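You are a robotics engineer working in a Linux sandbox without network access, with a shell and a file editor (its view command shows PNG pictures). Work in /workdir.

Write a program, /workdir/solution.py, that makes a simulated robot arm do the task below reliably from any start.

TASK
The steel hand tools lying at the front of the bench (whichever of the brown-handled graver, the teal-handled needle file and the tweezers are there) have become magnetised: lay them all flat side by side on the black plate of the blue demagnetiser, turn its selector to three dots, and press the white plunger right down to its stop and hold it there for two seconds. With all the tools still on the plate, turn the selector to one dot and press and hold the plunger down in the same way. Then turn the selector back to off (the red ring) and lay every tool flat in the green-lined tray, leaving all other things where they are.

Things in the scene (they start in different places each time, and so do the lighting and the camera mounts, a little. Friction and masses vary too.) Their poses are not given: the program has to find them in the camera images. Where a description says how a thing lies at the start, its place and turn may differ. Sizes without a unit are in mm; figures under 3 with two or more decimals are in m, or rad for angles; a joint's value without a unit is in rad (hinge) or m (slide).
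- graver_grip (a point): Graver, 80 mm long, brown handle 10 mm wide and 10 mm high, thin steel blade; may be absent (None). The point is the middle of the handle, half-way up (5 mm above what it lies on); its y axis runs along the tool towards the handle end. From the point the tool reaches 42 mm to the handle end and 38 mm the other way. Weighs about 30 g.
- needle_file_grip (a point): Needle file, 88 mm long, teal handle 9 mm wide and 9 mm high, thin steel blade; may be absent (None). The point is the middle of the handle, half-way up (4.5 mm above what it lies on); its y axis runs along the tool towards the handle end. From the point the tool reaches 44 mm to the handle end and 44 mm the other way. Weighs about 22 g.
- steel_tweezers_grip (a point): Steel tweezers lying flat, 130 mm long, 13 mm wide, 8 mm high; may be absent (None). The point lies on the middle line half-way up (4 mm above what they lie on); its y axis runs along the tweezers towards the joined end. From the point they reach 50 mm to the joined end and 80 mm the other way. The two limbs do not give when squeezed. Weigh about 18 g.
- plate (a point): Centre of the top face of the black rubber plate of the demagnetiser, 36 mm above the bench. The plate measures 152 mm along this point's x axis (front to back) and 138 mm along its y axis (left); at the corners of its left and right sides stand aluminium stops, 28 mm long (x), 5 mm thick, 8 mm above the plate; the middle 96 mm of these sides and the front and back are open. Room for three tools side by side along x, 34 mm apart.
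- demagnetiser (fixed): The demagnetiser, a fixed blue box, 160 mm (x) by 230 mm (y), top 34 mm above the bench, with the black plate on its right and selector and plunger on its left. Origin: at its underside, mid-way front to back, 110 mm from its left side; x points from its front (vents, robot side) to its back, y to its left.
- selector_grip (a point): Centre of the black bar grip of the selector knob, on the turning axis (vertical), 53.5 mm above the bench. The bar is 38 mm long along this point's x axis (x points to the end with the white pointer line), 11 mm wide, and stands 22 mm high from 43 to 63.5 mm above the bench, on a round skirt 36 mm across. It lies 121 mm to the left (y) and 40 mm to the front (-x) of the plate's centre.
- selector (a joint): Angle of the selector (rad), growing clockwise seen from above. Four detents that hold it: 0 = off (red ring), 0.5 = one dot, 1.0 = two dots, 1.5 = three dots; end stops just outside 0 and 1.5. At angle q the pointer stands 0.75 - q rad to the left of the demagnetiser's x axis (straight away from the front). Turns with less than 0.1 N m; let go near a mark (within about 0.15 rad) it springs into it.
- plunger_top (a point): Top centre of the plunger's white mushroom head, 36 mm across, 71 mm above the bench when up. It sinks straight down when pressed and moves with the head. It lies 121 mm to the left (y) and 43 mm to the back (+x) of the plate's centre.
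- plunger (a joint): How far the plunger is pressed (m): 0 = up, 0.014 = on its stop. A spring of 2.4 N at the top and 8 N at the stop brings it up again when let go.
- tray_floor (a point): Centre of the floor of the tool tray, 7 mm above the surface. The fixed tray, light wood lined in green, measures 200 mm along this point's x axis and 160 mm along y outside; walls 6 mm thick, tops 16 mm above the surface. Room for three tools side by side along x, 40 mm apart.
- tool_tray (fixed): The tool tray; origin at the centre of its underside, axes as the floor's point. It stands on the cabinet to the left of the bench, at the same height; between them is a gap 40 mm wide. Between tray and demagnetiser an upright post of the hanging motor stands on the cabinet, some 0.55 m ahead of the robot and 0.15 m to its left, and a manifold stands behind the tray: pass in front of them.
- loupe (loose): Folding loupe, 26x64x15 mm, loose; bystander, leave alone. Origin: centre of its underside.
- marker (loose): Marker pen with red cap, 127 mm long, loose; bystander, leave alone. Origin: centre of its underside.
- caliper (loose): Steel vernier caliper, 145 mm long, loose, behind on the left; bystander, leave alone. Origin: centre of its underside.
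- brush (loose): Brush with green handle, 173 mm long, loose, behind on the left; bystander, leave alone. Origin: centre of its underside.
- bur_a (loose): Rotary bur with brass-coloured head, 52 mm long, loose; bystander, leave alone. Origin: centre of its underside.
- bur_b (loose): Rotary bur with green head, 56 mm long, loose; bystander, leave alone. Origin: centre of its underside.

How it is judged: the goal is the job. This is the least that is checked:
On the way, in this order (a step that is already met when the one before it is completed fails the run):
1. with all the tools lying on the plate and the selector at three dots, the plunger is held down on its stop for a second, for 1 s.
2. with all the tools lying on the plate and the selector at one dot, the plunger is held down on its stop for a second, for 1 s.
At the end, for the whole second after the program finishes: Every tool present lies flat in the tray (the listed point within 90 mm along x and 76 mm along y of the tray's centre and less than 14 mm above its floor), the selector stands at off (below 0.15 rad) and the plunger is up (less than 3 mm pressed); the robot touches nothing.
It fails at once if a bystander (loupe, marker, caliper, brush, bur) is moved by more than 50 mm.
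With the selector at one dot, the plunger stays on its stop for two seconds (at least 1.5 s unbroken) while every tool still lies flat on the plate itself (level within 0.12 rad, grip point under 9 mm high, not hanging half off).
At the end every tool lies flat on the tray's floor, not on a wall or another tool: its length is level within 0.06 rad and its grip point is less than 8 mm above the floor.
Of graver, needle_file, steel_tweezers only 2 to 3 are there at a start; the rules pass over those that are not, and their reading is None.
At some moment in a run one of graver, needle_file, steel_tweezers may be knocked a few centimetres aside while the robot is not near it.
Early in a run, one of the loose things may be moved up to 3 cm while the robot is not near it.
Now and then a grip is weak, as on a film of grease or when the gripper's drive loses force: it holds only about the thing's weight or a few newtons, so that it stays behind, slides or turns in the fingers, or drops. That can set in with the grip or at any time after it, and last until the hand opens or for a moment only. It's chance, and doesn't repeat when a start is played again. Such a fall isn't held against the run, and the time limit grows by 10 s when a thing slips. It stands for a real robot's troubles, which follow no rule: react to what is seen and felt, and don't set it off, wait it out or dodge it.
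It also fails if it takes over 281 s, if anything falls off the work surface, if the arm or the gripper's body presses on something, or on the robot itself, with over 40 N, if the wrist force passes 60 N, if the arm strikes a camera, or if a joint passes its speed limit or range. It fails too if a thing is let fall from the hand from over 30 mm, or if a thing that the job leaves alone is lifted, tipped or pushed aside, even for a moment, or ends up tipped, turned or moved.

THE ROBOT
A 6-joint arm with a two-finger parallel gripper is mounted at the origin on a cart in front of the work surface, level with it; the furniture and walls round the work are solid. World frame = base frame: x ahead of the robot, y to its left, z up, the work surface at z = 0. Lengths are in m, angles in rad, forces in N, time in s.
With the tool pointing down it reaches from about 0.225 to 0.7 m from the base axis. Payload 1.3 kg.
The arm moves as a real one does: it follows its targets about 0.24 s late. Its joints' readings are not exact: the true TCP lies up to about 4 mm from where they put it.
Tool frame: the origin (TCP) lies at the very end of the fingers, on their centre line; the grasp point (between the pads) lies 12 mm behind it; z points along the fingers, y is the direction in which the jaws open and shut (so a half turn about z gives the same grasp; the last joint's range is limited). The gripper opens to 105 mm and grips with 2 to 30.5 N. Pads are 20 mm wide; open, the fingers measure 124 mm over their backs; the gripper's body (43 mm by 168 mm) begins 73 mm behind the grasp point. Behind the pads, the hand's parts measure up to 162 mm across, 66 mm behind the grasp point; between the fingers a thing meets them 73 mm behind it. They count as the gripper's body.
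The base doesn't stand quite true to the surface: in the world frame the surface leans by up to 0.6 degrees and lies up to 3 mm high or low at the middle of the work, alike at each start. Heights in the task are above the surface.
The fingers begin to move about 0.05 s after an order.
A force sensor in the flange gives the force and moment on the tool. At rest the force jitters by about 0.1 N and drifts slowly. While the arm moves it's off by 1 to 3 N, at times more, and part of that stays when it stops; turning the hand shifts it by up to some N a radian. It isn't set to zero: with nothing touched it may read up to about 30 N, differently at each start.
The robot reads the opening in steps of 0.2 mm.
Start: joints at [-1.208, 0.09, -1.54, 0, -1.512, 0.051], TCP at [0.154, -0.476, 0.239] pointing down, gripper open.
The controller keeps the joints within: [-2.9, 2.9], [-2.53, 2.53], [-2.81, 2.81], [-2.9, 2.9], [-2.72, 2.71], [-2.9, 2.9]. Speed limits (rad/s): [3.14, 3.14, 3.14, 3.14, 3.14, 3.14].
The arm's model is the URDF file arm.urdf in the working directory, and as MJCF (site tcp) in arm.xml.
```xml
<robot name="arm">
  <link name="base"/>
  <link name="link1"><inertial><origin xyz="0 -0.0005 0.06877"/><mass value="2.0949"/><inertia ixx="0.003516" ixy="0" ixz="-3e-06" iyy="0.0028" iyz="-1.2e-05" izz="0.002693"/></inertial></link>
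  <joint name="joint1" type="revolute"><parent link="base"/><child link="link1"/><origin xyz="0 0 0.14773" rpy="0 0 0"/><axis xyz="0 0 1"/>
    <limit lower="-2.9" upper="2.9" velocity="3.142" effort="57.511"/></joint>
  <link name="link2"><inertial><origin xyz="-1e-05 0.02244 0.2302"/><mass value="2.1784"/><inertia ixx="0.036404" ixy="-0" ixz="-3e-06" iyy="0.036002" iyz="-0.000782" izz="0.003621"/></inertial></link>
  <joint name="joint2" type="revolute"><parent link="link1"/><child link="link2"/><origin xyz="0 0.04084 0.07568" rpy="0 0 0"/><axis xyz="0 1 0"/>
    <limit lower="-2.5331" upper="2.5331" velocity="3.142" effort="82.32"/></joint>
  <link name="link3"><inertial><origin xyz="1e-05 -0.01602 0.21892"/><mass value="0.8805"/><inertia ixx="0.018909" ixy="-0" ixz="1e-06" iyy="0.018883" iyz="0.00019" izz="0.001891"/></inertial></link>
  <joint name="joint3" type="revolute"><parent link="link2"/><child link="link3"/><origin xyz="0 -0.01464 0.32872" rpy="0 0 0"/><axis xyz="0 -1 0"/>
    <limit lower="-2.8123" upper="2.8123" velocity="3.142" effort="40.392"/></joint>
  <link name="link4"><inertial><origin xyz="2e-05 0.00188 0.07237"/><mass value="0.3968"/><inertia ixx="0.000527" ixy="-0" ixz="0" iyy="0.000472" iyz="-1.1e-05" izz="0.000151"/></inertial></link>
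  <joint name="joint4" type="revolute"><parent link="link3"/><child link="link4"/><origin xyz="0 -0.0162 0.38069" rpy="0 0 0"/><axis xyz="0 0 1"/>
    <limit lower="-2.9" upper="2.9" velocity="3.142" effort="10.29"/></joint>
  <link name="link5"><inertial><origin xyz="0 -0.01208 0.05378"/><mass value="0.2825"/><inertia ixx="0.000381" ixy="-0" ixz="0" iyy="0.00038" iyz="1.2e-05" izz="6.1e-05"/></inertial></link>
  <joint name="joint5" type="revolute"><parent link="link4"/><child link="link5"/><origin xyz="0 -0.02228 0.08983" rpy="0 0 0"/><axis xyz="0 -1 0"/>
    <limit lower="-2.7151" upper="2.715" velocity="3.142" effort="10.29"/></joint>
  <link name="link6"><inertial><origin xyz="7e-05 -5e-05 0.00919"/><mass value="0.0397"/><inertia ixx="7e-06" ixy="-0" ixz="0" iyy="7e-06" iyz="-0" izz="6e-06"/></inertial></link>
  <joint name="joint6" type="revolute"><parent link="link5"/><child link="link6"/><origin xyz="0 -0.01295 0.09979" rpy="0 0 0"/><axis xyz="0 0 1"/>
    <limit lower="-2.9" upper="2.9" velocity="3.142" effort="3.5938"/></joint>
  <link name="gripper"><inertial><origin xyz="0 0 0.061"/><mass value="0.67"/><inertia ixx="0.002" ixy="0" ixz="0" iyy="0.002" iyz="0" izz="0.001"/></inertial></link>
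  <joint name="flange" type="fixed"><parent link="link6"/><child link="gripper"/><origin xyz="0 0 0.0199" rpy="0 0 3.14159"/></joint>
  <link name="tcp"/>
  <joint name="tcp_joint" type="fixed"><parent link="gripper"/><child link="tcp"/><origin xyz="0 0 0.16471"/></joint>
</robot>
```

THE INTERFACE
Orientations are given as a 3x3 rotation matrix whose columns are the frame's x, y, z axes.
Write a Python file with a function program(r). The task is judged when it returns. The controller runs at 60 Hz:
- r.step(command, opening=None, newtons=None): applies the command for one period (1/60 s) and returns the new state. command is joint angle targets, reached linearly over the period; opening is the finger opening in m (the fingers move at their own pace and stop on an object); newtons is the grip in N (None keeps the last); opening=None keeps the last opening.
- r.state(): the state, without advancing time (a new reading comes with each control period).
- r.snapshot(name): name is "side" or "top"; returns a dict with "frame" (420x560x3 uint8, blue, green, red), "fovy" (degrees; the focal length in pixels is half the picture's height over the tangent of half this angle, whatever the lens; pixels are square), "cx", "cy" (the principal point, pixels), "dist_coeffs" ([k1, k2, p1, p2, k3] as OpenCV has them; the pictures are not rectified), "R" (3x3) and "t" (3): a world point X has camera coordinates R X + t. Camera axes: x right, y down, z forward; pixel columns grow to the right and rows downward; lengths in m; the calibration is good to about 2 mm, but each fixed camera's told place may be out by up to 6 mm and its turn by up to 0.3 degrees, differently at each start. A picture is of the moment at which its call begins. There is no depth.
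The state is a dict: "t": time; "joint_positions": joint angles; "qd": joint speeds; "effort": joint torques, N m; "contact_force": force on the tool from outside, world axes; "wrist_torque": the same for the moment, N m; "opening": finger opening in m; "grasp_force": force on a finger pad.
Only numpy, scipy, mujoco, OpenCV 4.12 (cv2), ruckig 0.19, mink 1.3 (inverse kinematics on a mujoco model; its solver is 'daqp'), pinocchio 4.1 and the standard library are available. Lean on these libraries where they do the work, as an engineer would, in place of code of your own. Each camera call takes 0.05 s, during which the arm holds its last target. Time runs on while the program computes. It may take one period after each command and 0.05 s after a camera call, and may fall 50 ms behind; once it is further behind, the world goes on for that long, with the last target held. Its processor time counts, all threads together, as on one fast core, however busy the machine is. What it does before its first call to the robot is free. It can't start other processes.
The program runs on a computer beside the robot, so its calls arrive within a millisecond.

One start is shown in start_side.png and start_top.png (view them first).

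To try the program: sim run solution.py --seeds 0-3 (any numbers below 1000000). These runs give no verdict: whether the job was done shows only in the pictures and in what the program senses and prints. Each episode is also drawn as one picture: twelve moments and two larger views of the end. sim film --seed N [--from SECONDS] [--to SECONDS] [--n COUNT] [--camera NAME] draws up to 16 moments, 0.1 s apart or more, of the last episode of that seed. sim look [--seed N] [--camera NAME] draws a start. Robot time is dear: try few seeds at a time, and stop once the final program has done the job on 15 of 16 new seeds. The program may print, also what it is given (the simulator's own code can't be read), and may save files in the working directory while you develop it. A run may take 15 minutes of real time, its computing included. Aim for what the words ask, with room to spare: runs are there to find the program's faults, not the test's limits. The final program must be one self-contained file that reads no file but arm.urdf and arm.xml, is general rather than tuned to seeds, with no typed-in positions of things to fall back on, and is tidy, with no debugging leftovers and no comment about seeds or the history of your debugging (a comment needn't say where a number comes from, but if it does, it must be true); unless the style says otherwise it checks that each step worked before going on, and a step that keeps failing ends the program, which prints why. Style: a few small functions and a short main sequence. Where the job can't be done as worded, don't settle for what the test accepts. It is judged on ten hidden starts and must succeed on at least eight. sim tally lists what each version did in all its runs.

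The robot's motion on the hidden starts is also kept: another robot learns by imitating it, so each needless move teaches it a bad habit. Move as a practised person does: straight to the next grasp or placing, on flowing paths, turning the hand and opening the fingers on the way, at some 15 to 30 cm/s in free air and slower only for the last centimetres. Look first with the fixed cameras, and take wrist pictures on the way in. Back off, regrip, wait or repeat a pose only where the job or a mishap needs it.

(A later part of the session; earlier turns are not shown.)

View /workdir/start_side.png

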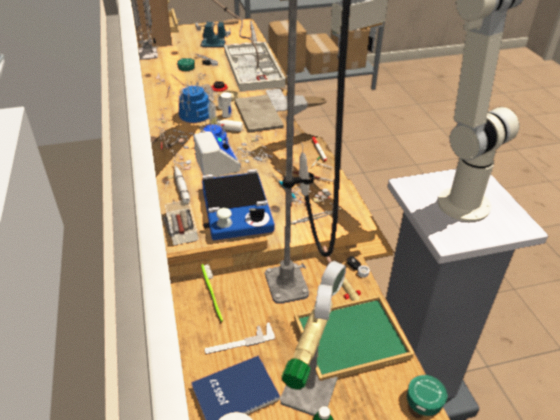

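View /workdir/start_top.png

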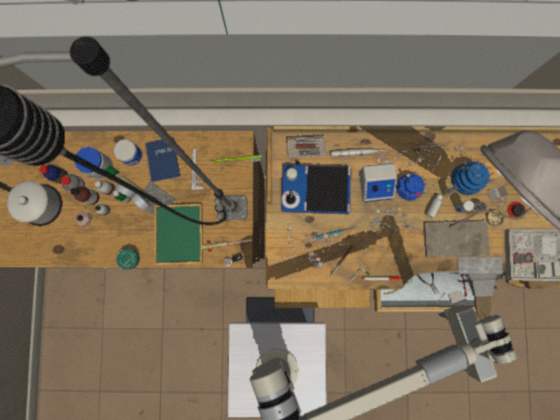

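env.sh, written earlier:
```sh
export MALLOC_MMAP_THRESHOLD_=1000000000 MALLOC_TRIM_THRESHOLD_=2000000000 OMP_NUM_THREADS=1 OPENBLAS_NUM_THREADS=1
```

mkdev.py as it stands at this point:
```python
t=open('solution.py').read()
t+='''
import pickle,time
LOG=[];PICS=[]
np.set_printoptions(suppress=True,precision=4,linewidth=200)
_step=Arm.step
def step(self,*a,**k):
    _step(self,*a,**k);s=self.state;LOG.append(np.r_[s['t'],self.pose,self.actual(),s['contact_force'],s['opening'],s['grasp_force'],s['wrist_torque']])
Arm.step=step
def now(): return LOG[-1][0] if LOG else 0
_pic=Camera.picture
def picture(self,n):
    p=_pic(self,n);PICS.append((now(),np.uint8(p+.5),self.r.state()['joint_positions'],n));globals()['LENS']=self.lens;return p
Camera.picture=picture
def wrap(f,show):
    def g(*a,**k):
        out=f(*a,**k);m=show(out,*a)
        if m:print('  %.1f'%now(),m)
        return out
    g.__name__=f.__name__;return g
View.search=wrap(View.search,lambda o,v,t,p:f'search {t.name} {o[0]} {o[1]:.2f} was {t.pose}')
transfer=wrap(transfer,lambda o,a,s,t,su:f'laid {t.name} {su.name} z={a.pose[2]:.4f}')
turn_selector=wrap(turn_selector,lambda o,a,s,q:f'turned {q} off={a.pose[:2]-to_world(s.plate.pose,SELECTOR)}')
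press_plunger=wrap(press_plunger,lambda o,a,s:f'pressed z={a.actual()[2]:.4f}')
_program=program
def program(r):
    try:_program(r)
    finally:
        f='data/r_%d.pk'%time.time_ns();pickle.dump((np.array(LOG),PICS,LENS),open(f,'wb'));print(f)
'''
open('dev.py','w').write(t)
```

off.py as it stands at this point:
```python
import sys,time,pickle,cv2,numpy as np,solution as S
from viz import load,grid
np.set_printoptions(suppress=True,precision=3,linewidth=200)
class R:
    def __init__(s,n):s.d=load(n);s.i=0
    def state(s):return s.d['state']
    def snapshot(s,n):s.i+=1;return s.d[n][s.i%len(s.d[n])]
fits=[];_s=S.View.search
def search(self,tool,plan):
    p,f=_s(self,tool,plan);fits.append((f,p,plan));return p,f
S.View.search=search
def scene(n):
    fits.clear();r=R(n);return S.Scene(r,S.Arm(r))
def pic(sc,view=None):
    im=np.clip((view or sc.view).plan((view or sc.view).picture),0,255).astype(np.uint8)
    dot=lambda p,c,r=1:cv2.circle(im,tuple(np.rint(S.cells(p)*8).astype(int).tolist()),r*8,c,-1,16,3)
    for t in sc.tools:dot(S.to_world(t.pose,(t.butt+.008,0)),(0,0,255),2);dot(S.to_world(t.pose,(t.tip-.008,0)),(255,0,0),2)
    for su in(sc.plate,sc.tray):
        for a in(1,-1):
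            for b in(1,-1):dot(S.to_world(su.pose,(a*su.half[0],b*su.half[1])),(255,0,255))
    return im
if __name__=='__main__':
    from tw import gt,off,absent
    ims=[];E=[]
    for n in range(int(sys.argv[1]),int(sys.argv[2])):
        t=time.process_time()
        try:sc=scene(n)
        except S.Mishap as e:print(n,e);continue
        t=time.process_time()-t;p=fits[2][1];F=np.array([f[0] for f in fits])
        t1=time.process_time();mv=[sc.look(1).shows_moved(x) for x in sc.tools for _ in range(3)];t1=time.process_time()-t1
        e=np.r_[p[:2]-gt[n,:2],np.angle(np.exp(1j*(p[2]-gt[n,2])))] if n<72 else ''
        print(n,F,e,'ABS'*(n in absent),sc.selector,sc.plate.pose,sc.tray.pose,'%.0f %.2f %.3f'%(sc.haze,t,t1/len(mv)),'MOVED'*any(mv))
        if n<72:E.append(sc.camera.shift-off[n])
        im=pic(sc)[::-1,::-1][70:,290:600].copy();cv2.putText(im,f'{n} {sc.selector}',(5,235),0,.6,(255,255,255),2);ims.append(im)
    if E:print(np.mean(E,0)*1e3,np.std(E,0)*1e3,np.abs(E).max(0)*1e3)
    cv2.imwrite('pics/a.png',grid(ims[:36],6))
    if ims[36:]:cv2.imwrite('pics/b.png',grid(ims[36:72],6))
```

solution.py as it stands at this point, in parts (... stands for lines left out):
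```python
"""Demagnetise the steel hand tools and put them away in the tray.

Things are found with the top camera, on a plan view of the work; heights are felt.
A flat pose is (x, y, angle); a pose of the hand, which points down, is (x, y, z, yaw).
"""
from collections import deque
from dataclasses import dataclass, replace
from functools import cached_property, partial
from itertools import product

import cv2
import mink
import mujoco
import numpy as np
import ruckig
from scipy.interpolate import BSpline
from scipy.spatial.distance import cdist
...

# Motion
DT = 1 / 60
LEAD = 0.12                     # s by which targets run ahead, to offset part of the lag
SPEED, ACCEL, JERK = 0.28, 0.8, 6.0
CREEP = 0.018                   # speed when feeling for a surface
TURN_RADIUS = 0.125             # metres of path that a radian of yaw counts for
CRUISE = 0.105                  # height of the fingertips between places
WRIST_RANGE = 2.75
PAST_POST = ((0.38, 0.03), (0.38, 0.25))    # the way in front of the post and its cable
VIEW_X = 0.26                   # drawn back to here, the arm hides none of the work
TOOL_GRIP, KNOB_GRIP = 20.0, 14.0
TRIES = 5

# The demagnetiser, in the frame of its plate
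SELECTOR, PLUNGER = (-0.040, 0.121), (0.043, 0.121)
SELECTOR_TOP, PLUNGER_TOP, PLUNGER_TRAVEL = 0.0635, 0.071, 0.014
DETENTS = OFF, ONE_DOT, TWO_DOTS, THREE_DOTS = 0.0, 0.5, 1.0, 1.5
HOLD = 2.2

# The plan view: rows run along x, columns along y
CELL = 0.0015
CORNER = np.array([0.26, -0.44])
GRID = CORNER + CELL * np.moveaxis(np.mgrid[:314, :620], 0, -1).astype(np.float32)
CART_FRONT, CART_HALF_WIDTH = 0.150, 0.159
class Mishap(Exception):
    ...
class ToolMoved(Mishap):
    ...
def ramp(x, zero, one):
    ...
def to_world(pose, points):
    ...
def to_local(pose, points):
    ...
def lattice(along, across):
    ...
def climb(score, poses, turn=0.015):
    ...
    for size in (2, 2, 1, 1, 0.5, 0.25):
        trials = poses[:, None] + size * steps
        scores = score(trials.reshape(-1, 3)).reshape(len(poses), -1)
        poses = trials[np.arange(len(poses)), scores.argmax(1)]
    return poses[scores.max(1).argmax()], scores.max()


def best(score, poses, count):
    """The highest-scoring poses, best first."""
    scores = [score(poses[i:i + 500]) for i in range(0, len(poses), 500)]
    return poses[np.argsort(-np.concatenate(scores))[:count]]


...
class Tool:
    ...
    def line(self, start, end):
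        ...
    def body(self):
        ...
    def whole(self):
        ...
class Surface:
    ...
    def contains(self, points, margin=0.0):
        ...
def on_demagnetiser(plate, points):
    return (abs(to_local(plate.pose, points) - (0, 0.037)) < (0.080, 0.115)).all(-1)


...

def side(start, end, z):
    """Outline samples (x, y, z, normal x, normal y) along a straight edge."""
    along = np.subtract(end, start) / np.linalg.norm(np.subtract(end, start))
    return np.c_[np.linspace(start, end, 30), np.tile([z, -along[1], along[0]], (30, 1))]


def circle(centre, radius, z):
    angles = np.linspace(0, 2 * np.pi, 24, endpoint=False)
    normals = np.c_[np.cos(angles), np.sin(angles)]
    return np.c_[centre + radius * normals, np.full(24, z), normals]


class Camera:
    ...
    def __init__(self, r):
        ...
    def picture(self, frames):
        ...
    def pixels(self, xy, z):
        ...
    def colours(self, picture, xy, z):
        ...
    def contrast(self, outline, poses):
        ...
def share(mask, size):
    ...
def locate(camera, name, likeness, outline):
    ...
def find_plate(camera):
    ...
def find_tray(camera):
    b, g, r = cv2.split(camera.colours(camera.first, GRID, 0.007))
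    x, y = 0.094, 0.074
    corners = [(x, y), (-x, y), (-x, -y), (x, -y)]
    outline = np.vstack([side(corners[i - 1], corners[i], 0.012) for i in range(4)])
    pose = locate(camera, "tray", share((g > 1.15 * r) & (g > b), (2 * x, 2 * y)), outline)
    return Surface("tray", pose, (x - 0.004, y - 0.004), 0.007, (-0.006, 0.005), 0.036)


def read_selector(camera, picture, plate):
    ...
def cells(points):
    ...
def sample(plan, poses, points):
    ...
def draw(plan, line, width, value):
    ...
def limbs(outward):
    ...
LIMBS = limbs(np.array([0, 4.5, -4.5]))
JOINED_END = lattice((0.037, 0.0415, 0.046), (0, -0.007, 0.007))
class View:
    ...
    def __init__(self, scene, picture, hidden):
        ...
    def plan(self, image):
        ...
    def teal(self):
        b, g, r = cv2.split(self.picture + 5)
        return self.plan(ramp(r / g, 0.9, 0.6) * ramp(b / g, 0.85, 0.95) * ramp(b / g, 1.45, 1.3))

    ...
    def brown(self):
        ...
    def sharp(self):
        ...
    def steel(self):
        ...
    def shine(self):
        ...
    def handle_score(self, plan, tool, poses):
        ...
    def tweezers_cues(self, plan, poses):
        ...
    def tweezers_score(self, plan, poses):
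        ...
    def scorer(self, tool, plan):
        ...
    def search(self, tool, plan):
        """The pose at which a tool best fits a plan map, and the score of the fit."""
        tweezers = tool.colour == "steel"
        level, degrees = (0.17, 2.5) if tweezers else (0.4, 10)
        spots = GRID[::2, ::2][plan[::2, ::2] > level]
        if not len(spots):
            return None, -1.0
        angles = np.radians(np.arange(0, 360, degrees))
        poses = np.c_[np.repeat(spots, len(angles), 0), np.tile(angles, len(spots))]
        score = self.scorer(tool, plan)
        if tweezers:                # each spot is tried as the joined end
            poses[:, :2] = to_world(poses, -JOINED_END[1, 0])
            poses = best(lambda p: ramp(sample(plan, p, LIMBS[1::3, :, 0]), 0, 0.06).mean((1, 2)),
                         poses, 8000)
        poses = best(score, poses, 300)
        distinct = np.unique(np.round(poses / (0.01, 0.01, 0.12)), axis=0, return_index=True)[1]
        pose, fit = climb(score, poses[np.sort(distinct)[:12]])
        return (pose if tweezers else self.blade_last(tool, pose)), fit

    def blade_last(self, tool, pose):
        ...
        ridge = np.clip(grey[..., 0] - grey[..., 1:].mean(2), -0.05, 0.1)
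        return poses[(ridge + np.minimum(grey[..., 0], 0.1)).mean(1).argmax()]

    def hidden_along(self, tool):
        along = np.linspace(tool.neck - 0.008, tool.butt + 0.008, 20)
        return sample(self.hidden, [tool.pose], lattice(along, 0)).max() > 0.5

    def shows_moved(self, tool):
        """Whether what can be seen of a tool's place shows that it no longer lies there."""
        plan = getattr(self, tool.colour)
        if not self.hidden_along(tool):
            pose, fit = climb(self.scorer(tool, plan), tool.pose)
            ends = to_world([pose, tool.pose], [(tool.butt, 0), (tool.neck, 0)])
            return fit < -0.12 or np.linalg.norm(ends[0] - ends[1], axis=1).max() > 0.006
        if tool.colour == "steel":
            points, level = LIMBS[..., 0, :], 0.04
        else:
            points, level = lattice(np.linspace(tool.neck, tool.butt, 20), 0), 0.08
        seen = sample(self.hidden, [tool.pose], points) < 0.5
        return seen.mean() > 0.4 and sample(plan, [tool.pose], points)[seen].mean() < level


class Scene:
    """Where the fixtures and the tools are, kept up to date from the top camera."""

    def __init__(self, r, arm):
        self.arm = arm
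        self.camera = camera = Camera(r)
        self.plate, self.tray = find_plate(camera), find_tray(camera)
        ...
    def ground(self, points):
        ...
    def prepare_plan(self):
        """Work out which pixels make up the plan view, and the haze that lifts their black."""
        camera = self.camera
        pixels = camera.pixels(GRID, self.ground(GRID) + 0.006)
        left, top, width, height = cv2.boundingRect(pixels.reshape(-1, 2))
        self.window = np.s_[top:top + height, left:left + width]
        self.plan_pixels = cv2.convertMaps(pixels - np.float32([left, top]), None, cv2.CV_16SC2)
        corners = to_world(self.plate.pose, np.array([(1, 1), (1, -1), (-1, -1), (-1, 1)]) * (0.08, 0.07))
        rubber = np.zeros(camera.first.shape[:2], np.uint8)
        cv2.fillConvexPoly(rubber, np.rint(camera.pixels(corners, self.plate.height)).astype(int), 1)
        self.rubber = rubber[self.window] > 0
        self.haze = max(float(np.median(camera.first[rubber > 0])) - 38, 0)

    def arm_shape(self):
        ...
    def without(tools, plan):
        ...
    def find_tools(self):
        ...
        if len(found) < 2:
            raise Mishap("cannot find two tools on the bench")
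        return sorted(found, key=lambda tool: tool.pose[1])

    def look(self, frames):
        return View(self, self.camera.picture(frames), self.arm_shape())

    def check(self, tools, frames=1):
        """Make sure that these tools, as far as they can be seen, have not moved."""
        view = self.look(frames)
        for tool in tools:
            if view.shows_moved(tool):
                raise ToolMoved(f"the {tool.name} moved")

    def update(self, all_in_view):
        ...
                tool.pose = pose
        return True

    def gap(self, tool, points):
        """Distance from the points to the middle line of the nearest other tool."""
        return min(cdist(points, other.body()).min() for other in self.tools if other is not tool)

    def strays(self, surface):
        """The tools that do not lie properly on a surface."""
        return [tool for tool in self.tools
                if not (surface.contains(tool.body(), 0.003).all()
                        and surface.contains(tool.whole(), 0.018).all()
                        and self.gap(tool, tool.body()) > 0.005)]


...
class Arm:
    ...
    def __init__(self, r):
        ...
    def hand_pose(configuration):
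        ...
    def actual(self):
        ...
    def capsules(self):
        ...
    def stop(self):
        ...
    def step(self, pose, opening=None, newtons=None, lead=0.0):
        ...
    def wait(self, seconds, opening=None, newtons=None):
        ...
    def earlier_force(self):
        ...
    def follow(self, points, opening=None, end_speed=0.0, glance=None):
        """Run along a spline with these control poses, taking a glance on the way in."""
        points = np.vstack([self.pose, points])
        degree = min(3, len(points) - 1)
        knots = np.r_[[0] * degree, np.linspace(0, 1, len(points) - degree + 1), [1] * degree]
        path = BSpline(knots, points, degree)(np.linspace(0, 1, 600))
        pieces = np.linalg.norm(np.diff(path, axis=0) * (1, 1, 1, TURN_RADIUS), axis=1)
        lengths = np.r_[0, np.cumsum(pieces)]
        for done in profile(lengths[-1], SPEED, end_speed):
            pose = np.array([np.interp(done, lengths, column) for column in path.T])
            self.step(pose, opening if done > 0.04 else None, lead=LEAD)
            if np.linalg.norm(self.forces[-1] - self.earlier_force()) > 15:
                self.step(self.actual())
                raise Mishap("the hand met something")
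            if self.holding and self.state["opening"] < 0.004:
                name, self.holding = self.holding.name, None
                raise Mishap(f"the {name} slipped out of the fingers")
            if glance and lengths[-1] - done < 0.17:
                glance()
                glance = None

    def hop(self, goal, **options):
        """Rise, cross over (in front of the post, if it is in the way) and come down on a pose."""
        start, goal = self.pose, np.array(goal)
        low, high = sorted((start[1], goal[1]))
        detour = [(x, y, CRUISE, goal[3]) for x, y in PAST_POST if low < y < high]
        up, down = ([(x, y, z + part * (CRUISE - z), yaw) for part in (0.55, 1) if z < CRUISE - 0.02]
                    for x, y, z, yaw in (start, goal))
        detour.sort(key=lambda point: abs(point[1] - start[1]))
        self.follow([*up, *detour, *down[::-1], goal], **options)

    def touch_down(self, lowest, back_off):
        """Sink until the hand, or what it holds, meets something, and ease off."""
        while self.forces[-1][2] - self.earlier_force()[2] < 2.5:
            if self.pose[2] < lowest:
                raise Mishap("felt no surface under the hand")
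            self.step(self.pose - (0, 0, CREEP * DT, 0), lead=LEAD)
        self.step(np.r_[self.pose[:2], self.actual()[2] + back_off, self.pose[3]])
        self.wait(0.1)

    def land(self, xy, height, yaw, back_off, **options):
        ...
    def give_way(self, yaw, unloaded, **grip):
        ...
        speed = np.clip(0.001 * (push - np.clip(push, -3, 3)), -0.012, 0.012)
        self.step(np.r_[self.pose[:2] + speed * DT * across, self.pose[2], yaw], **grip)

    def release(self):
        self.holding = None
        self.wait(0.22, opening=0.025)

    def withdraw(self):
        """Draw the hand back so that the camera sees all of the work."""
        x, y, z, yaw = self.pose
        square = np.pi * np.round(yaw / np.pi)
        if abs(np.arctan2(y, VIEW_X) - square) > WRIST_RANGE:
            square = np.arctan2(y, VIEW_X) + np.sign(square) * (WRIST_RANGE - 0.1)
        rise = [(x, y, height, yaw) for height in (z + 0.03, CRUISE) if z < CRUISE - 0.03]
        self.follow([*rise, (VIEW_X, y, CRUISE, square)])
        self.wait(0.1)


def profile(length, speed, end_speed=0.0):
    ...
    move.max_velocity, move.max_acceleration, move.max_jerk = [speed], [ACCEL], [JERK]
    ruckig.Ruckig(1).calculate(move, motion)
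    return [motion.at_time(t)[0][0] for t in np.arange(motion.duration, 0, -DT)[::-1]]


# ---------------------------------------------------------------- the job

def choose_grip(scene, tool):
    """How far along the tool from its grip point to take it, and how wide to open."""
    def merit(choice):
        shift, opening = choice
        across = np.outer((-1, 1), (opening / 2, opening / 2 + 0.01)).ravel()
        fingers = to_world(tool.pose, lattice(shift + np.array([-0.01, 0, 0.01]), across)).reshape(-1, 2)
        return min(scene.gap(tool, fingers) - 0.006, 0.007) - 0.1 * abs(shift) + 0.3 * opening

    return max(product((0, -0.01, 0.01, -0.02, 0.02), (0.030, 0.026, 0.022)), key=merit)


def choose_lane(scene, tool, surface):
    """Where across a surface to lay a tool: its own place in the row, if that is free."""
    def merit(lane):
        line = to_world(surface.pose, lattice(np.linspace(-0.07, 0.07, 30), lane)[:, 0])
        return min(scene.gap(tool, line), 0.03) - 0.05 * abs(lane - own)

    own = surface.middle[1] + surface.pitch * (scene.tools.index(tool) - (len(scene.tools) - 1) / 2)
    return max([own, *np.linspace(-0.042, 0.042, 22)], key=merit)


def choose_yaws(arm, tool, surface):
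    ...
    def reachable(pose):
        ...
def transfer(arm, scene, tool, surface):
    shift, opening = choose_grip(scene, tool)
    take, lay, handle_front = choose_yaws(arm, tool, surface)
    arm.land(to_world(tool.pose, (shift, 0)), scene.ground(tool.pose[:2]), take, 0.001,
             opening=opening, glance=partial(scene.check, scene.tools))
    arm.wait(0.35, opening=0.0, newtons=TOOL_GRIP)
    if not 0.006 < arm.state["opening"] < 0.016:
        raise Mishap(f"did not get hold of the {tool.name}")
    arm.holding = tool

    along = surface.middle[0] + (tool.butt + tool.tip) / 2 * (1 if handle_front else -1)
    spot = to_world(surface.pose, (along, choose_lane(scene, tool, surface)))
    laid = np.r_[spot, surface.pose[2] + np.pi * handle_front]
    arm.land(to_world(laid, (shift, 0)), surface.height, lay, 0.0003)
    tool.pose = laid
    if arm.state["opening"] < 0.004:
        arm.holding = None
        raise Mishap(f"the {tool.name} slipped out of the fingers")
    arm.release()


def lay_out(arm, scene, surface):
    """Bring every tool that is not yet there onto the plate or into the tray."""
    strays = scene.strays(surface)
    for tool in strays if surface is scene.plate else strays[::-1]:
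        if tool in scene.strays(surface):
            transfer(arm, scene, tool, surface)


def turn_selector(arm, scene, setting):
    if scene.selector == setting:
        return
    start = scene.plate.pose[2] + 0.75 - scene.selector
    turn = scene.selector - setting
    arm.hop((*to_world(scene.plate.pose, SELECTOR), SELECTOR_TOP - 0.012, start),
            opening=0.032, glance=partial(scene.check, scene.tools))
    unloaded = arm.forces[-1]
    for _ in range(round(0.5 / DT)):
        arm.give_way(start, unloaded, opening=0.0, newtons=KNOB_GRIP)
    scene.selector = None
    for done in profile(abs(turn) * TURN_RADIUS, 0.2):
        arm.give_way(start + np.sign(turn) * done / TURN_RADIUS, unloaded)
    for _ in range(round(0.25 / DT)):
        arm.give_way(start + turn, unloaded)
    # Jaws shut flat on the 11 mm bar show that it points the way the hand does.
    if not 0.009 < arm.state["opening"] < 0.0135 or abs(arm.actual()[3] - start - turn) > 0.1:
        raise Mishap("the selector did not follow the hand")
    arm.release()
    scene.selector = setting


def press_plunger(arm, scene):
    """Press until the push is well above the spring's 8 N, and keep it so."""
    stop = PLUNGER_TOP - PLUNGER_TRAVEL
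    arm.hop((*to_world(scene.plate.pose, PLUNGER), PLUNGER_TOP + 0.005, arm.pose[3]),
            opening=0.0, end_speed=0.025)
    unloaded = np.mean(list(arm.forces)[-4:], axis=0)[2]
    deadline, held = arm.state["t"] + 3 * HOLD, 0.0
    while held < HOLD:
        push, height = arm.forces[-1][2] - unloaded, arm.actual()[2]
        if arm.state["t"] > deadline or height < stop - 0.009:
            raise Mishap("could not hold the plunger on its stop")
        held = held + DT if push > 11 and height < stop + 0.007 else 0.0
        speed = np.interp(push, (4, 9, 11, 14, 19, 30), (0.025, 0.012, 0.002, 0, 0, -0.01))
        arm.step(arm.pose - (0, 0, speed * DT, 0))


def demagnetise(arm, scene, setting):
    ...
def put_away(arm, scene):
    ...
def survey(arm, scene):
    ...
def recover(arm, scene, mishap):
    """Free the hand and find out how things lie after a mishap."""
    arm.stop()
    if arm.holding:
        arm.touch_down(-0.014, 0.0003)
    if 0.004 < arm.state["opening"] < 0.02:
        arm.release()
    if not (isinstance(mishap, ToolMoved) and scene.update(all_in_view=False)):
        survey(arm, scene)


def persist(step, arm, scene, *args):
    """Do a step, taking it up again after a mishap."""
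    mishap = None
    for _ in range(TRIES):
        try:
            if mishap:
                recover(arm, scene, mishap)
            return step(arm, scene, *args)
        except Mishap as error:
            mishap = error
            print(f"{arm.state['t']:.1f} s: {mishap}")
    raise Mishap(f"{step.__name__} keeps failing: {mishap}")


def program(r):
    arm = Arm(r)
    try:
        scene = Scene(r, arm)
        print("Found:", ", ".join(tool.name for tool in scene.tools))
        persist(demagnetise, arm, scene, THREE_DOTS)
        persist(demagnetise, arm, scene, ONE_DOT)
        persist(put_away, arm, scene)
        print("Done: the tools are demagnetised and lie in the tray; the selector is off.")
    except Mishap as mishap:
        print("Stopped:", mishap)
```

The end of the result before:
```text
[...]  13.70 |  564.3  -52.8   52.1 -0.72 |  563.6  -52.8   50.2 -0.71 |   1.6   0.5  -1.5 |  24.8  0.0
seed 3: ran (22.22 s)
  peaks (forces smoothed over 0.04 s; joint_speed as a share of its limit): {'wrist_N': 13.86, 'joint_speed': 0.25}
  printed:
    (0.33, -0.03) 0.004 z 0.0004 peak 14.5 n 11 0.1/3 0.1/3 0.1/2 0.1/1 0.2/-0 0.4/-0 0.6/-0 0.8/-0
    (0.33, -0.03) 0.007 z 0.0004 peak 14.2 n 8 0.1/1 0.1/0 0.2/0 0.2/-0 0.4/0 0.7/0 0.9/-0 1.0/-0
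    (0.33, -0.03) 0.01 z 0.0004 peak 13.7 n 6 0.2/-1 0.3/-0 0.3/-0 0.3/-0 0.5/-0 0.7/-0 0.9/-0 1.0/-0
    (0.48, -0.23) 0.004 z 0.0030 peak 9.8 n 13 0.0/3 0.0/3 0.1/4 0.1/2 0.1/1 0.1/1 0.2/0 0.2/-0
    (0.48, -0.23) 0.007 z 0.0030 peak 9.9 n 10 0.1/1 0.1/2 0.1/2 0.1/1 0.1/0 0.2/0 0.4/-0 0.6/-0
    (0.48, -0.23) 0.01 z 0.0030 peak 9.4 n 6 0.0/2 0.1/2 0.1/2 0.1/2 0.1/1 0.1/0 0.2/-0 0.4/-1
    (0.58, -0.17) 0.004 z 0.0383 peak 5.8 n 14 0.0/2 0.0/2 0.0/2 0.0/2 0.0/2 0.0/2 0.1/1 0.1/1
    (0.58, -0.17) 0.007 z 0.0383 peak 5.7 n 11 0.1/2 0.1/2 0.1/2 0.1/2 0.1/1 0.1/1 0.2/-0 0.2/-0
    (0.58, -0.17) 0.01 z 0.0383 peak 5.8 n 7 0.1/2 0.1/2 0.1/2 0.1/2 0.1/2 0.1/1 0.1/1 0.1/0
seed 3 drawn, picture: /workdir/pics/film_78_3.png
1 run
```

```bash
cd /workdir; . ./env.sh; cat > ed.py <<'E'
class Ed:
    def __enter__(s):s.t=open('solution.py').read();return s
    def r(s,a,b):assert s.t.count(a)==1,(s.t.count(a),a);s.t=s.t.replace(a,b)
    def span(s,a,b,new):i=s.t.index(a);j=s.t.index(b,i);s.t=s.t[:i]+new+s.t[j:]
    def __exit__(s,e,*a):
        if not e:open('solution.py','w').write(s.t)
E
python3 - <<'E'
from ed import Ed
with Ed() as e:
    e.r("from collections import deque","from collections import Counter, deque")
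    e.r("CRUISE = 0.105 ","CRUISE = 0.095 ");e.r("HOLD = 2.2","HOLD = 2.0")
    e.r("TRIES = 5\n","TRIES = 5                       # a step is given up when the same thing goes wrong this often\n")
    e.r("self.haze = max(float(np.median(camera.first[rubber > 0])) - 38, 0)","self.haze = np.maximum(np.median(camera.first[rubber > 0], axis=0) - 34, 0)")
    e.r("        return self.plan(ramp(r / g, 0.9, 0.6) * ramp(b / g, 0.85, 0.95) * ramp(b / g, 1.45, 1.3))",
'''        bluer = ramp(cv2.morphologyEx(b / g, cv2.MORPH_TOPHAT, np.ones((7, 7))), 0.08, 0.18)
        return self.plan(ramp(r / g + 0.15 * self.scene.rubber, 1.0, 0.75) * ramp(b / g, 0.78, 0.88)
                         * ramp(b / g, 1.45, 1.3) * np.maximum(bluer, self.scene.rubber))''')
    e.r('''def best(score, poses, count):''','''def turned_every(degrees, spots):
    """Flat poses at these spots in all directions."""
    angles = np.radians(np.arange(0, 360, degrees))
    return np.c_[np.repeat(spots, len(angles), 0), np.tile(angles, len(spots))]


def best(score, poses, count):''')
    e.r('''        angles = np.radians(np.arange(0, 360, degrees))
        poses = np.c_[np.repeat(spots, len(angles), 0), np.tile(angles, len(spots))]
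''','''        poses = turned_every(degrees, spots)
''')
    e.span("    def shows_moved","class Scene",'''    def track(self, tool):
        """A tool's pose near its last one: unchanged if the arm hides it, None if it is gone."""
        plan = getattr(self, tool.colour)
        if not self.hidden_along(tool):
            near = to_world(tool.pose, lattice((-0.005, 0.005), (-0.004, 0.004))).reshape(-1, 2)
            starts = np.vstack([tool.pose, np.c_[near, np.full(4, tool.pose[2])]])
            pose, fit = climb(self.scorer(tool, plan), starts)
            slide, drift = abs(to_local(tool.pose, pose[:2]))
            close = slide < 0.011 and drift < 0.010 and abs(pose[2] - tool.pose[2]) < 0.09
            return pose if close and fit > -0.07 else None
        if tool.colour == "steel":
            points, level = LIMBS[..., 0, :], 0.04
        else:
            points, level = lattice(np.linspace(tool.neck, tool.butt, 20), 0), 0.08
        points = np.array([points + (0, drift) for drift in np.arange(-0.006, 0.007, 0.002)])
        seen = (sample(self.hidden, [tool.pose], points)[0] < 0.5).all(0)
        gone = seen.mean() > 0.4 and sample(plan, [tool.pose], points)[0][:, seen].mean(1).max() < level
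        return None if gone else tool.pose

    def rods_near(self, point):
        """Points on the straight pale things (burs, marker) that lie near a point."""
        plan = self.steel.copy()
        for tool in self.scene.tools:
            draw(plan, tool.whole(), 0.018, 0)
        spots = GRID[::2, ::2][plan[::2, ::2] > 0.12]
        spots = spots[np.linalg.norm(spots - point, axis=1) < 0.08]
        poses = turned_every(7.5, np.vstack([point, spots]))
        grey = sample(plan, poses, lattice(np.linspace(-0.015, 0.015, 12), (0, -0.011, 0.011)))
        rods = ((grey[..., 0].reshape(-1, 4, 3).mean(2).min(1) > 0.12)
                & (np.percentile(grey[..., 1:], 75, axis=(1, 2)) < 0.05))
        return to_world(poses[rods], lattice(np.linspace(-0.027, 0.027, 10), 0)).reshape(-1, 2)


''')
    e.span("    def check(self","    def gap(",'''    def realign(self, offset):
        """Take note that the hand finds things this far from where the camera puts them."""
        self.camera.shift -= offset
        self.plate.pose[:2] += offset
        self.tray.pose[:2] += offset
        self.clutter = {colour: cv2.remap(plan, cells(GRID - offset), None, cv2.INTER_LINEAR)
                        for colour, plan in self.clutter.items()}
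        self.prepare_plan()

    def check(self, tool):
        """Make sure at a glance that a tool still lies where the hand is heading."""
        pose = self.look(1).track(tool)
        if pose is None or abs(to_local(tool.pose, pose[:2])[1]) > 0.005:
            raise ToolMoved(f"the {tool.name} moved")

    def update(self, all_in_view, frames=4):
        """See where the tools lie now; return whether all are accounted for."""
        self.view = view = self.look(frames)
        found_all = True
        for tool in sorted(self.tools, key=lambda tool: tool.colour == "steel"):
            pose = view.track(tool)
            if pose is None:
                pose = self.find_again(tool, all_in_view)
            if pose is None:
                found_all = False
            else:
                tool.pose = pose
        return found_all

    def find_again(self, tool, all_in_view):
        """Search all of the work for a tool, leaving out the marks that were there at first."""
        view = self.view
        fresh = (getattr(view, tool.colour) - self.clutter[tool.colour]) * (view.hidden < 0.5)
        handles = [other for other in self.tools if tool.colour == "steel" and other is not tool]
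        pose, fit = view.search(tool, self.without(handles, fresh))
        if all_in_view:
            return pose if fit > -0.12 else None
        return pose if fit > 0 and not view.hidden_along(replace(tool, pose=pose)) else None

''')
    e.r('''            if np.linalg.norm(self.forces[-1] - self.earlier_force()) > 15:''','''            if done < 0.05:         # the hand is still coming free of what it last touched
                self.forces.extend([self.forces[-1]] * len(self.forces))
            if np.linalg.norm(self.forces[-1] - self.earlier_force()) > 15:''')
    e.r("if z < CRUISE - 0.02]","if z < CRUISE - 0.01]")
    e.span("    def touch_down","    def withdraw",'''    def touch_down(self, lowest):
        """Sink until the hand, or what it holds, meets something, and ease off."""
        while self.forces[-1][2] - self.earlier_force()[2] < 2.5:
            if self.pose[2] < lowest:
                raise Mishap("felt no surface under the hand")
            self.step(self.pose - (0, 0, CREEP * DT, 0), lead=LEAD)
        (x, y, _, yaw), z = self.pose, self.actual()[2]
        unloaded, peak = self.earlier_force()[2], 0.0
        for _ in range(12):         # the joints stick: it takes a short pull to take the load off
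            push = self.forces[-1][2] - unloaded
            peak = max(peak, push)
            if push < 0.55 * peak:
                break
            self.step(np.array([x, y, z + 0.010, yaw]))
        self.pose = np.array([x, y, z + 0.001, yaw])

    def land(self, xy, height, yaw, **options):
        self.hop((*xy, height + 0.007, yaw), end_speed=CREEP, **options)
        self.touch_down(height - 0.016)

    def give_way(self, yaw, **options):
        """Take one step to a yaw, following whatever draws the hand sideways."""
        xy = self.pose[:2] + 5 * DT * (self.actual() - self.pose)[:2]
        self.step(np.r_[xy, self.pose[2], yaw], **options)

    def release(self, opening=0.025):
        self.holding = None
        self.wait(0.2, opening)

''')
    e.span("def choose_grip","def choose_lane",'''def choose_grip(scene, tool):
    """How far from its grip point to take a tool and how wide to open, to touch nothing else."""
    things = np.vstack([scene.view.rods_near(tool.pose[:2]),
                        *(other.body() for other in scene.tools if other is not tool),
                        *scene.walls_round(tool)])

    def merit(choice):
        shift, opening = choice
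        across = np.outer((-1, 1), (opening / 2, opening / 2 + 0.01)).ravel()
        fingers = to_world(tool.pose, lattice(shift + np.array([-0.01, 0, 0.01]), across))
        room = cdist(fingers.reshape(-1, 2), things).min()
        return min(room, opening / 2) + 0.1 * opening - 0.12 * abs(shift)

    return max(product((0, -0.01, 0.01, -0.02, 0.02), (0.036, 0.032, 0.028, 0.024, 0.020)), key=merit)


''')
    e.r("    def strays(self",'''    def walls_round(self, tool):
        """Lines of points along the fixtures' edges that stand higher than a tool lies."""
        walls = [to_world(self.tray.pose, rectangle(0.097, 0.077, 0)[:, :2])]
        if on_demagnetiser(self.plate, tool.pose[:2]):
            stops = lattice(np.outer((-1, 1), (0.05, 0.06, 0.07)).ravel(), (-0.071, 0.071))
            return [to_world(self.plate.pose, stops.reshape(-1, 2))]
        return walls + [to_world(self.plate.pose, rectangle(0.076, 0.111, 0)[:, :2] + BOX)]

    def strays(self''')
    e.r("- (0, 0.037)) <","- BOX) <");e.r("SELECTOR, PLUNGER = (-0.040","BOX, SELECTOR, PLUNGER = (0.0, 0.037), (-0.040")
    e.r('''def circle(''','''def rectangle(x, y, z):
    corners = [(x, y), (-x, y), (-x, -y), (x, -y)]
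    return np.vstack([side(corners[i - 1], corners[i], z) for i in range(4)])


def circle(''')
    e.span("    corners = [(x, y), (-x, y), (-x, -y), (x, -y)]\n    outline","    return Surface(\"tray\"",'''    lining = share((g > 1.15 * r) & (g > b), (2 * x, 2 * y))
    pose = locate(camera, "tray", lining, rectangle(x, y, 0.012))
''')
    e.span("    arm.land(to_world(tool.pose","    if not 0.006",'''    arm.land(to_world(tool.pose, (shift, 0)), scene.ground(tool.pose[:2]), take,
             opening=opening, glance=partial(scene.check, tool))
    arm.wait(0.3, opening=0.0, newtons=TOOL_GRIP)
''')
    e.r("surface.height, lay, 0.0003)","surface.height, lay)");e.r("touch_down(-0.014, 0.0003)","touch_down(-0.016)")
    e.span("def turn_selector","def press_plunger",'''def turn_selector(arm, scene, setting):
    if scene.selector == setting:
        return
    axis = to_world(scene.plate.pose, SELECTOR)
    start, end = (scene.plate.pose[2] + 0.75 - q for q in (scene.selector, setting))
    arm.hop((*axis, SELECTOR_TOP - 0.011, start), opening=0.034)
    arm.wait(0.25, opening=0.0, newtons=KNOB_GRIP)
    before = arm.actual()
    for done in profile(abs(end - start) * TURN_RADIUS, 0.2):
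        arm.give_way(start + np.sign(end - start) * done / TURN_RADIUS, lead=LEAD)
    for _ in range(round(0.25 / DT)):
        arm.give_way(end)
    after = arm.actual()
    # Jaws shut flat on the 11 mm bar show that it points the way the hand does.
    if not 0.009 < arm.state["opening"] < 0.0125 or abs(after[3] - end) > 0.08:
        raise Mishap("the selector did not follow the hand")
    arm.release(0.034)
    scene.selector = setting
    # The hand has swung round the knob's true axis, which tells how far out the camera is.
    swing = to_world((0, 0, after[3] - before[3]), np.eye(2)).T
    offset = np.linalg.solve(np.eye(2) - swing, after[:2] - swing @ before[:2]) - axis
    if 0.002 < np.linalg.norm(offset) < 0.012:
        scene.realign(offset)


''')
    e.span("    mishap = None\n","def program",'''    mishap, count = None, Counter()
    while count[str(mishap)] < TRIES:
        try:
            if mishap:
                recover(arm, scene, mishap)
            return step(arm, scene, *args)
        except Mishap as error:
            mishap = error
            count[str(mishap)] += 1
            print(f"{arm.state['t']:.1f} s: {mishap}")
    raise Mishap(f"{step.__name__} keeps failing: {mishap}")


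''')
t=open('mkdev.py').read().replace("_program=program","Scene.realign=wrap(Scene.realign,lambda o,s,x:f'realign {x}')\nchoose_grip=wrap(choose_grip,lambda o,s,t:o!=(0,.036) and o!=(0,.028) and f'grip {t.name} {o}')\n_program=program").replace(" off={a.pose[:2]-to_world(s.plate.pose,SELECTOR)}","");open('mkdev.py','w').write(t)
t=open('off.py').read().replace("sc.look(1).shows_moved(x)","sc.look(1).track(x) is None").replace("    for su in(sc.plate","    for t in sc.tools:\n        for p in sc.view.rods_near(t.pose[:2]):dot(p,(0,255,0),0)\n    for su in(sc.plate").replace("sc.selector,sc.plate.pose,sc.tray.pose,","[S.choose_grip(sc,x) for x in sc.tools],");open('off.py','w').write(t)
E
python3 off.py 0 72
```

View /workdir/pics/b.png

```text
Traceback (most recent call last):
  File "/workdir/off.py", line 34, in <module>
    print(n,F,e,'ABS'*(n in absent),[S.choose_grip(sc,x) for x in sc.tools],'%.0f %.2f %.3f'%(sc.haze,t,t1/len(mv)),'MOVED'*any(mv))
                                                                            ~~~~~~~~~~~~~~~~^~~~~~~~~~~~~~~~~~~~~~~
TypeError: only length-1 arrays can be converted to Python scalars
```

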